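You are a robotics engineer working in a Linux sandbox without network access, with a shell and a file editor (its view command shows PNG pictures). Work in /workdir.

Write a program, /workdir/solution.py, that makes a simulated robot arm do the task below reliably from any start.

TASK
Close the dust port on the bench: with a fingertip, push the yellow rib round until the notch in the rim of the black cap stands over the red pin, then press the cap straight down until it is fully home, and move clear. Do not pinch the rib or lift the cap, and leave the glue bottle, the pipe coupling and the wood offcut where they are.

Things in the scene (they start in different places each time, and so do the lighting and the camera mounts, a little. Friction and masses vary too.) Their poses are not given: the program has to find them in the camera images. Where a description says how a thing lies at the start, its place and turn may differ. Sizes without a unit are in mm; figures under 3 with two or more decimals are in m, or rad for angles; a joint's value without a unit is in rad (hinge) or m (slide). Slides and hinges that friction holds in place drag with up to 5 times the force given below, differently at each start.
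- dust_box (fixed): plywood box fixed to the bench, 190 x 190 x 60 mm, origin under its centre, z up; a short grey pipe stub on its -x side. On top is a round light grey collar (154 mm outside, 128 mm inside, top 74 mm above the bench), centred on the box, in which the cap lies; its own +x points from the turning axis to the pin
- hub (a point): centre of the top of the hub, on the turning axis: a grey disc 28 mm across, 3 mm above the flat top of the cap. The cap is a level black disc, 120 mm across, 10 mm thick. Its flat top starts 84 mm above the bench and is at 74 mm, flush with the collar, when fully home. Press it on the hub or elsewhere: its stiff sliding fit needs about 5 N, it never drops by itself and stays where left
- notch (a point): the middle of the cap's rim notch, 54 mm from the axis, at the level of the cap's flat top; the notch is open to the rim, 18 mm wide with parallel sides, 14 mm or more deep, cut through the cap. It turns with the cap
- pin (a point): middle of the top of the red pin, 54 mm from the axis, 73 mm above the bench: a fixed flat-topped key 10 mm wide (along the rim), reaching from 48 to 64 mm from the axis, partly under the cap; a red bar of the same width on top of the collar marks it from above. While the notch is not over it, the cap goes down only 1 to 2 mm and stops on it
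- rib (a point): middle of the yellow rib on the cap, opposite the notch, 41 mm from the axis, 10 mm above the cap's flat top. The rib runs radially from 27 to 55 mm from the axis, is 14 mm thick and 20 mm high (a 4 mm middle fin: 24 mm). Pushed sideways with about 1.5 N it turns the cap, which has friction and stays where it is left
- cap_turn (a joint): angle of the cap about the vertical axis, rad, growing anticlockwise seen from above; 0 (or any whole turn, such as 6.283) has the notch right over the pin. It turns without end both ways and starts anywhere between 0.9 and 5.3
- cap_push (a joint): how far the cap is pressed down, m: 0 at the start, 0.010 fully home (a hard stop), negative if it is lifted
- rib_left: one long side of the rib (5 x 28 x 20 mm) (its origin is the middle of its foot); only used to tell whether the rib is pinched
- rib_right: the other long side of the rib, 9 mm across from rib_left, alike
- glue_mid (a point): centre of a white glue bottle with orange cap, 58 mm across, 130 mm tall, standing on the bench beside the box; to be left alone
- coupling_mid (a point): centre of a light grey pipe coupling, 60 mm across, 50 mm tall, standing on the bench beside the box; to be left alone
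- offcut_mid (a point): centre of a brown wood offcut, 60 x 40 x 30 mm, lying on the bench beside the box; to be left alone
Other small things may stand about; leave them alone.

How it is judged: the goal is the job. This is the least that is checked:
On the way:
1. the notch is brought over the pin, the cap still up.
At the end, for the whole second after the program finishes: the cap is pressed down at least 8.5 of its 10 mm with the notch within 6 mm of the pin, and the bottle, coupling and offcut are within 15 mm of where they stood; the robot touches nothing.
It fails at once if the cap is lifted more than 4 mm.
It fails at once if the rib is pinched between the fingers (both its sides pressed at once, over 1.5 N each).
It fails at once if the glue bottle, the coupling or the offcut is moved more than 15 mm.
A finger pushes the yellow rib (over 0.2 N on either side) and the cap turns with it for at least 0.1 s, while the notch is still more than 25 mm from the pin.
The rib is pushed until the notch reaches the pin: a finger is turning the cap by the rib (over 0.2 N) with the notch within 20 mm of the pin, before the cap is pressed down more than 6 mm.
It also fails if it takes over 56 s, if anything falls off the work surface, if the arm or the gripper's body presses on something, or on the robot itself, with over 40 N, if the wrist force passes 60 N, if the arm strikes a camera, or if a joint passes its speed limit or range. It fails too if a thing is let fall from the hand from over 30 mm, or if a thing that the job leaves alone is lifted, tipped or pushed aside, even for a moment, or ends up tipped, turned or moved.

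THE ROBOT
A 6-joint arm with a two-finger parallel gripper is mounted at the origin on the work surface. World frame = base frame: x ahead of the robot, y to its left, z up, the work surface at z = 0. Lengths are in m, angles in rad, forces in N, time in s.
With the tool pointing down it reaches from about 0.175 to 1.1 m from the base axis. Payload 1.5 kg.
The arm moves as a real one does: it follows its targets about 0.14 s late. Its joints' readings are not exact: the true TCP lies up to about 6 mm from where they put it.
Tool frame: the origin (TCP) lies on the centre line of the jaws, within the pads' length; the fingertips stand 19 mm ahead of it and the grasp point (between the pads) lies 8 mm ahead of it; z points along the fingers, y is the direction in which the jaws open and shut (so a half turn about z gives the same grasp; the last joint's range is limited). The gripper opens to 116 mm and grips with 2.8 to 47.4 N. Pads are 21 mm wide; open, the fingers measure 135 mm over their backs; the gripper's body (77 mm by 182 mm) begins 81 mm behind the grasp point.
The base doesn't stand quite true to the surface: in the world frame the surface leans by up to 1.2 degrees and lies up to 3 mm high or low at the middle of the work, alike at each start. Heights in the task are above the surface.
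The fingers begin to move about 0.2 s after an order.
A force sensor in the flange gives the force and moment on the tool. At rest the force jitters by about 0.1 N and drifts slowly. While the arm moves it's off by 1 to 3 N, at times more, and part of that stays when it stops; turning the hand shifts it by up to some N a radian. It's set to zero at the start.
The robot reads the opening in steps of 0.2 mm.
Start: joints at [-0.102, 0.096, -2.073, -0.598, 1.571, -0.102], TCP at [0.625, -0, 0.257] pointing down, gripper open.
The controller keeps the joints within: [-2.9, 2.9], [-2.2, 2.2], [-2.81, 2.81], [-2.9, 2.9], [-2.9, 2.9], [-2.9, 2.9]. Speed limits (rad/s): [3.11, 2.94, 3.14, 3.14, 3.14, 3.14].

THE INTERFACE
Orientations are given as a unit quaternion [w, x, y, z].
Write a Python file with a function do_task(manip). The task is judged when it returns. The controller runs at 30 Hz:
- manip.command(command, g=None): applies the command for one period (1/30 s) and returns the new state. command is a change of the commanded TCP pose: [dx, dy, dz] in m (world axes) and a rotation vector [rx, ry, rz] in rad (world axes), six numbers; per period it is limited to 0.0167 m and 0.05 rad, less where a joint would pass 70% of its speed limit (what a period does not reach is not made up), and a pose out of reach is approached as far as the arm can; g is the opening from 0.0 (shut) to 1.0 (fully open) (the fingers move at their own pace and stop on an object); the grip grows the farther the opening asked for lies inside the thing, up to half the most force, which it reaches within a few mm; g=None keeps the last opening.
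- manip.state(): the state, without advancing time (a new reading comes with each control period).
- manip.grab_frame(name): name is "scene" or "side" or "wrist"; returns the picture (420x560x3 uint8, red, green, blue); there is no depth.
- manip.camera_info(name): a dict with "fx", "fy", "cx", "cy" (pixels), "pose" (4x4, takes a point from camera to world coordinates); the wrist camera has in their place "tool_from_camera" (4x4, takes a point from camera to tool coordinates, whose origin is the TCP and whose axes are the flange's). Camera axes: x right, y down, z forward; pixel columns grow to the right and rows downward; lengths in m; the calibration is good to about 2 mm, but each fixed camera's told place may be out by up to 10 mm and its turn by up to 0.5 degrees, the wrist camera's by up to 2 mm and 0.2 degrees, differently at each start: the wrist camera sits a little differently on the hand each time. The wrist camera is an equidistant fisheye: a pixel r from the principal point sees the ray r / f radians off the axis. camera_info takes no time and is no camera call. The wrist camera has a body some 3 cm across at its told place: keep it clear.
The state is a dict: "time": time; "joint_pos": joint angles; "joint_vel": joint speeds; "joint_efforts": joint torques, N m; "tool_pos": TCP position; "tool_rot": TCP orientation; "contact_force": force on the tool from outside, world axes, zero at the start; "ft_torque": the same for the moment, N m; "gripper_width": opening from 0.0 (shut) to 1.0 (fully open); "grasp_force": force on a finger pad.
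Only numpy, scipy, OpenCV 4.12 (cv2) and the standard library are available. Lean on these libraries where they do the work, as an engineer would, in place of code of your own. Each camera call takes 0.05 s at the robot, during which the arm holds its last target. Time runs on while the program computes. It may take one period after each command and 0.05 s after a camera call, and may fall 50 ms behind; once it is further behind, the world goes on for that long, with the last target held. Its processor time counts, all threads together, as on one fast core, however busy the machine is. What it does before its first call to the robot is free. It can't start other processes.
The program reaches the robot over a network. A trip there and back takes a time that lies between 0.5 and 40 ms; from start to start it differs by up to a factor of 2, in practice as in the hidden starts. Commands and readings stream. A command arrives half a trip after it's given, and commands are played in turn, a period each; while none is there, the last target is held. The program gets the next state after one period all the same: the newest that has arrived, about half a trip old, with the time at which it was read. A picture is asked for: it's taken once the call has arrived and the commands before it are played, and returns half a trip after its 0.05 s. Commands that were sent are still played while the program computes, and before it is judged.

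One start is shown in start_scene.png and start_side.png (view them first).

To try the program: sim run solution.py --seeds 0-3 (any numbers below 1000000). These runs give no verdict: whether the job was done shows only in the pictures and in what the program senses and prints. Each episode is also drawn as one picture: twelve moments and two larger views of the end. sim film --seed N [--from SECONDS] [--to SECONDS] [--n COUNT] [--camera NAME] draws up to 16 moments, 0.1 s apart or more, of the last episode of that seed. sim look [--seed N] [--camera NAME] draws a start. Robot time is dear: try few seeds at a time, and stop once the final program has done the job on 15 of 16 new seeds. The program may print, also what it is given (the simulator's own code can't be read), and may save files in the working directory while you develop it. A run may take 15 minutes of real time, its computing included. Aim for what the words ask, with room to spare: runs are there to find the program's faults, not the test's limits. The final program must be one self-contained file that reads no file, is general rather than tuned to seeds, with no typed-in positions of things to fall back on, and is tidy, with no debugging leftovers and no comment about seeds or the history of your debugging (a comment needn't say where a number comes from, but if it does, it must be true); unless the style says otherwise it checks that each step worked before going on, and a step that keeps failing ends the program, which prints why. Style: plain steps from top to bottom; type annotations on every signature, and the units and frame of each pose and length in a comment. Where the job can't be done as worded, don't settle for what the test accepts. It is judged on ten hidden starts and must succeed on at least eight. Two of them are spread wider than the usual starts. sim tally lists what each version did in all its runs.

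View /workdir/start_scene.png

View /workdir/start_side.png

```bash
cd /workdir; ls -la; sim --help; sim run --help; sim look --help; nproc; python3 -V
```

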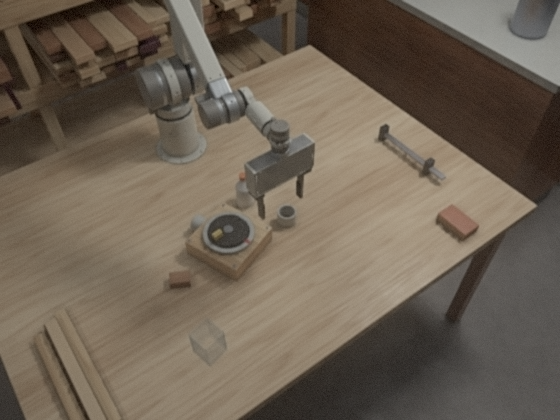

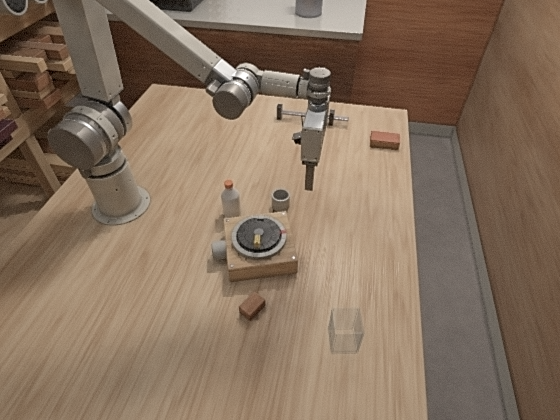

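```text
total 664
drwxr-xr-x  3 agent agent   4096 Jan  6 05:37 .
drwxr-xr-x 23 root  root    4096 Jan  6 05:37 ..
drwxr-xr-x  2 agent agent   4096 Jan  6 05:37 pics
-rw-r--r--  1 agent agent 319053 Jan  1  1970 start_scene.png
-rw-r--r--  1 agent agent 347076 Jan  1  1970 start_side.png
usage: sim [-h] {run,look,film,tally} ...

positional arguments:
  {run,look,film,tally}

options:
  -h, --help            show this help message and exit
usage: sim run [-h] [--seeds SEEDS] [--film] program

positional arguments:
  program

options:
  -h, --help     show this help message and exit
  --seeds SEEDS
  --film
usage: sim look [-h] [--seed SEED] [--camera CAMERA]

options:
  -h, --help       show this help message and exit
  --seed SEED
  --camera CAMERA
4
Python 3.13.15
```

```bash
cd /workdir; sim look --seed 0 --camera wrist; sim look --seed 1; ls pics; sim tally
```

```text
picture: /workdir/pics/look_1.png
picture: /workdir/pics/look_2.png
look_1.png
look_2.png
no runs yet
```

View /workdir/pics/look_1.png

View /workdir/pics/look_2.png

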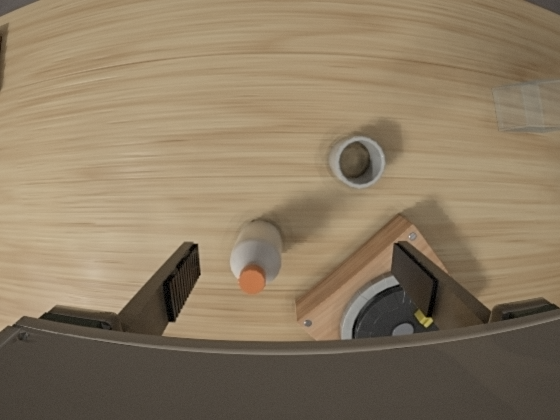

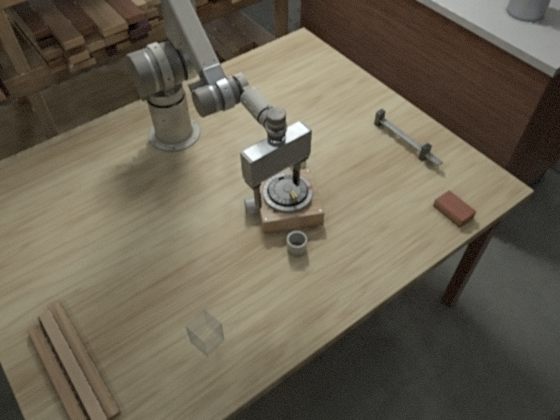

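```bash
cd /workdir; mkdir -p dev; cat > dev/probe0.py <<'E'
import numpy as np, pickle, time
def do_task(manip):
    np.set_printoptions(precision=4, suppress=True)
    s=manip.state(); print(s)
    d={'state':s}
    for n in ('scene','side','wrist'):
        print(n, manip.camera_info(n))
        d[n]=(manip.camera_info(n), manip.grab_frame(n))
    pickle.dump(d,open('/workdir/dev/p0_%d.pkl'%int(time.time()*1000%1e8),'wb'))
E
sim run dev/probe0.py --seeds 0; ls dev; for s in 2 3 4 5 6 7; do sim look --seed $s --camera side; done
```

```text
seed 0: ran (1.54 s)
  peaks (forces smoothed over 0.04 s; joint_speed as a share of its limit): {'wrist_N': 0.02, 'joint_speed': 0.0}
  printed:
    {'time': 0.0, 'joint_pos': array([-0.1025,  0.096 , -2.0738, -0.5975,  1.5708, -0.1025]), 'joint_vel': array([ 0.0009, -0.0005, -0.0021, -0.0005, -0.0014, -0.0002]), 'joint_efforts': array([  0.0518, -28.3401,  16.3783,  -2.371 ,   0.0045,   0.0025]), 'tool_pos': array([0.6246, 0.    , 0.2567]), 'tool_rot': array([-0.0001,  1.    ,  0.    , -0.0008]), 'contact_force': array([0., 0., 0.]), 'ft_torque': array([-0.0001, -0.0009,  0.0005]), 'grasp_force': 0.0, 'gripper_width': 0.9992932253059819}
    scene {'fx': 517.497810786045, 'fy': 517.497810786045, 'cx': 269.58685275859904, 'cy': 216.04927333454555, 'pose': array([[ 0.5751,  0.6227, -0.5305,  1.3693],
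           [ 0.818 , -0.4406,  0.3697, -0.5549],
           [-0.0035, -0.6467, -0.7628,  1.2764],
           [ 0.    ,  0.    ,  0.    ,  1.    ]])}
    side {'fx': 385.72779653601475, 'fy': 385.72779653601475, 'cx': 280.3636796982458, 'cy': 209.37024744716695, 'pose': array([[ 0.9872,  0.0949, -0.1279,  0.6956],
           [ 0.1575, -0.6996,  0.697 , -0.7821],
           [-0.0234, -0.7082, -0.7056,  0.8952],
           [ 0.    ,  0.    ,  0.    ,  1.    ]])}
    wrist {'fx': 326.3510053107605, 'fy': 326.3510053107605, 'cx': 278.94831297571915, 'cy': 213.66420105732246, 'tool_from_camera': array([[-0.0006, -0.9732, -0.23  ,  0.0688],
           [ 1.    , -0.0004, -0.0009, -0.0096],
           [ 0.0008, -0.23  ,  0.9732, -0.1605],
           [ 0.    ,  0.    ,  0.    ,  1.    ]])}
1 run
p0_13899771.pkl
probe0.py
picture: /workdir/pics/look_3.png
picture: /workdir/pics/look_4.png
picture: /workdir/pics/look_5.png
picture: /workdir/pics/look_6.png
picture: /workdir/pics/look_7.png
picture: /workdir/pics/look_8.png
```

```bash
cd /workdir; python3 -c "
import cv2,numpy as np
im=[cv2.imread(f'pics/look_{i}.png') for i in range(3,9)]
cv2.imwrite('dev/m.png',np.vstack([np.hstack(im[:3]),np.hstack(im[3:])]))"
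```

View /workdir/dev/m.png

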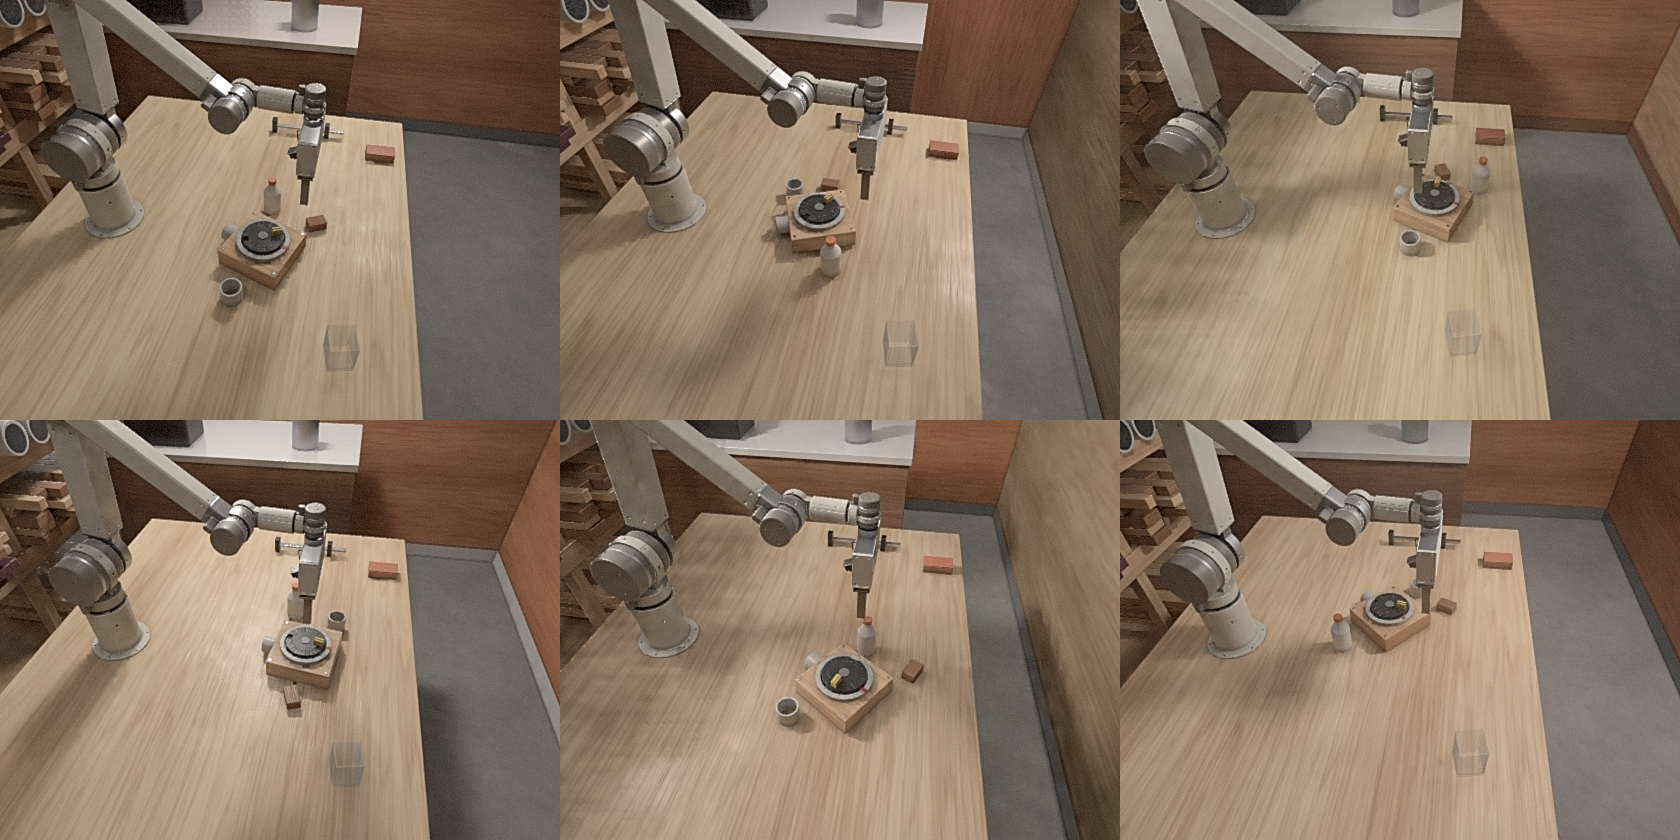

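```bash
cd /workdir; cat > dev/probe1.py <<'E'
import numpy as np, pickle, time, cv2
from scipy.spatial.transform import Rotation as R
def pose(s):
    T=np.eye(4); T[:3,:3]=R.from_quat(np.roll(s['tool_rot'],-1)).as_matrix(); T[:3,3]=s['tool_pos']; return T
def proj(P,info,T,fish):
    q=(P-T[:3,3])@T[:3,:3]
    if fish:
        r=np.hypot(q[...,0],q[...,1])+1e-12; k=np.arctan2(r,q[...,2])/r
    else: k=1/q[...,2]
    return np.stack([info['cx']+info['fx']*k*q[...,0],info['cy']+info['fy']*k*q[...,1]],-1)
def coarse(img,info):
    st=.003
    xs=np.arange(.15,1.1,st); ys=np.arange(-.55,.55,st)
    X,Y=np.meshgrid(xs,ys); P=np.dstack([X,Y,np.full_like(X,.078)])
    uv=proj(P,info,info['pose'],False).astype(np.float32)
    top=cv2.remap(img,uv,None,cv2.INTER_LINEAR)
    lab=cv2.cvtColor(top,cv2.COLOR_RGB2LAB).astype(np.float32)
    f=np.dstack([lab[...,0],4*np.hypot(lab[...,1]-128,lab[...,2]-128)])
    n=30; g=np.arange(-n,n+1)*st; r=np.hypot(*np.meshgrid(g,g))
    t=np.zeros((2*n+1,2*n+1,2),np.float32); t[:]=(140,90); t[r<.077]=(170,15); t[r<.063]=(50,10); t[r<.014]=(110,10)
    sc=cv2.matchTemplate(f,t,cv2.TM_CCOEFF_NORMED)
    _,m,_,l=cv2.minMaxLoc(sc)
    return m,np.array([xs[l[0]+n],ys[l[1]+n]])
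def move(m,p,yaw,g=None,v=.25):
    s=m.state(); T=pose(s); d=np.array(p)-T[:3,3]
    Rt=R.from_euler('z',yaw)*R.from_euler('x',np.pi); w=(Rt*R.from_matrix(T[:3,:3]).inv()).as_rotvec()
    n=int(30*max(1.5*np.linalg.norm(d)/v,1.5*np.linalg.norm(w)/1.,.4))
    u=np.linspace(0,1,n+1); u=np.diff(u*u*(3-2*u))
    for k in u: m.command(np.r_[d*k,w*k],g)
    L=[]
    for _ in range(18): L.append(m.command(np.zeros(6))['tool_pos']-p)
    print(np.round(np.array(L)[[3,6,9,12,17]]*1e3,2).tolist())
def do_task(m):
    d={'views':[]}
    c=[]
    for n in ('scene','side'):
        d[n]=(m.camera_info(n), m.grab_frame(n)); c.append(coarse(d[n][1],d[n][0]))
    print(c); xy=max(c,key=lambda a:a[0])[1]; d['xy']=xy; d['info']=m.camera_info('wrist')
    for off,z,yaw in [((-.07,0),.22,0),((-.06,0),.16,0),((-.04,.0),.145,.6)]:
        o=R.from_euler('z',yaw).apply([*off,0])
        move(m,np.r_[xy+o[:2],z],yaw,0.)
        im=m.grab_frame('wrist'); s=m.state(); d['views'].append((im,pose(s)))
        print(s['contact_force'].round(2),s['joint_pos'].round(2))
    pickle.dump(d,open('/workdir/dev/p1_%d.pkl'%int(time.time()*1000%1e9),'wb'))
E
sim run dev/probe1.py --seeds 0-2; sim run dev/probe1.py --seeds 5; python3 -c "
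import cv2,numpy as np,glob,pickle
rows=[np.hstack([v[0] for v in pickle.load(open(f,'rb'))['views']]) for f in sorted(glob.glob('dev/p1_*'))]
cv2.imwrite('dev/m.png',np.vstack(rows)[...,::-1])"
```

View /workdir/dev/m.png

```text
seed 0: ran (6.53 s, 0.07 s of it while the program computed)
  peaks (forces smoothed over 0.04 s; joint_speed as a share of its limit): {'wrist_N': 1.17, 'joint_speed': 0.31}
  printed:
    [(0.7149179577827454, array([ 0.453, -0.136])), (0.5060920715332031, array([0.573, 0.365]))]
    [[2.1, 0.36, 1.56], [1.14, -0.17, 1.22], [1.0, -0.13, 1.12], [0.97, -0.01, 1.05], [0.93, 0.05, 1.01]]
    [0.19 0.31 0.09] [-0.5  -0.37 -2.55 -0.62  1.57 -0.5 ]
    [[-4.59, -1.83, 3.6], [-3.49, -1.7, -0.3], [-1.82, -1.42, 0.57], [-1.07, -0.81, 0.96], [-0.73, -0.09, 0.4]]
    [-0.41 -0.15 -0.28] [-0.49 -0.18 -2.6  -0.85  1.57 -0.49]
    [[-2.52, 5.52, -3.23], [-1.51, 4.06, -2.61], [-0.61, 2.29, -1.48], [-0.17, 1.09, -0.84], [0.04, 0.17, -0.43]]
    [-3.73 -0.33  0.06] [-0.5  -0.05 -2.54 -0.92  1.57 -1.1 ]
seed 1: ran (6.13 s, 0.07 s of it while the program computed)
  peaks (forces smoothed over 0.04 s; joint_speed as a share of its limit): {'wrist_N': 1.22, 'joint_speed': 0.34}
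  printed:
    [(0.4771943688392639, array([0.888, 0.458])), (0.6751084923744202, array([0.519, 0.107]))]
    [[2.15, -1.3, 1.39], [1.02, -0.3, 1.1], [1.07, -0.25, 1.15], [1.09, -0.24, 1.17], [1.08, -0.25, 1.15]]
    [ 0.27  0.15 -0.17] [ 0.09 -0.21 -2.45 -0.67  1.57  0.09]
    [[-1.84, 0.75, 6.3], [-1.38, 0.8, 1.23], [-0.38, 0.9, 1.62], [-0.14, 0.85, 1.79], [-0.25, 0.83, 1.12]]
    [0.23 0.25 0.16] [ 0.09 -0.04 -2.48 -0.87  1.57  0.09]
    [[-5.09, 1.51, -3.58], [-3.76, 0.84, -3.21], [-2.01, 0.41, -1.96], [-0.86, 0.04, -1.14], [-0.17, -0.37, -0.68]]
    [ 1.27  2.41 -0.25] [ 0.04  0.04 -2.44 -0.92  1.57 -0.56]
seed 2: ran (6.12 s, 0.07 s of it while the program computed)
  peaks (forces smoothed over 0.04 s; joint_speed as a share of its limit): {'wrist_N': 1.17, 'joint_speed': 0.32}
  printed:
    [(0.7743615508079529, array([ 0.504, -0.049])), (0.7556542754173279, array([ 0.522, -0.055]))]
    [[2.82, 1.0, 1.94], [1.47, 0.2, 1.6], [1.45, 0.01, 1.6], [1.45, -0.05, 1.61], [1.18, -0.1, 1.32]]
    [-0.03 -0.25  0.09] [-0.26 -0.28 -2.5  -0.65  1.57 -0.26]
    [[-3.08, -1.78, 4.96], [-2.41, -1.95, 0.13], [-1.09, -2.13, 0.81], [-0.62, -1.47, 1.11], [-0.36, -0.51, 0.95]]
    [-0.09 -0.57  0.08] [-0.25 -0.1  -2.53 -0.86  1.57 -0.25]
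    [[-4.07, 5.52, -3.64], [-2.86, 4.27, -3.17], [-1.44, 2.76, -1.93], [-0.59, 1.6, -1.16], [-0.11, 0.66, -0.7]]
    [ 0.27  1.33 -0.31] [-0.28  0.01 -2.48 -0.92  1.57 -0.88]
seed 0 drawn, picture: /workdir/pics/film_4_0.png
seed 1 drawn, picture: /workdir/pics/film_4_1.png
seed 2 drawn, picture: /workdir/pics/film_4_2.png
3 run
seed 5: ran (5.45 s, 0.06 s of it while the program computed)
  peaks (forces smoothed over 0.04 s; joint_speed as a share of its limit): {'wrist_N': 1.25, 'joint_speed': 0.32}
  printed:
    [(0.7634260058403015, array([0.612, 0.008])), (0.5872663259506226, array([0.609, 0.017]))]
    [[4.09, 0.09, 2.61], [1.18, 0.39, 1.5], [1.65, 0.34, 1.85], [1.8, 0.32, 1.97], [1.15, 0.4, 1.27]]
    [ 0.3  -0.44 -0.28] [-0.1  -0.02 -2.29 -0.7   1.57 -0.1 ]
    [[-1.66, -0.36, 6.24], [-1.11, -0.41, 1.14], [-0.3, -0.49, 1.39], [-0.12, -0.52, 1.53], [-0.16, -0.51, 1.09]]
    [ 0.07 -0.12  0.26] [-0.1   0.12 -2.31 -0.86  1.57 -0.1 ]
    [[-4.78, 1.46, -3.79], [-3.45, 0.93, -3.29], [-1.87, 0.64, -2.04], [-0.88, 0.45, -1.25], [-0.27, 0.26, -0.76]]
    [-1.49 -0.86 -0.19] [-0.14  0.2  -2.26 -0.89  1.57 -0.74]
seed 5 drawn, picture: /workdir/pics/film_5_5.png
1 run
```

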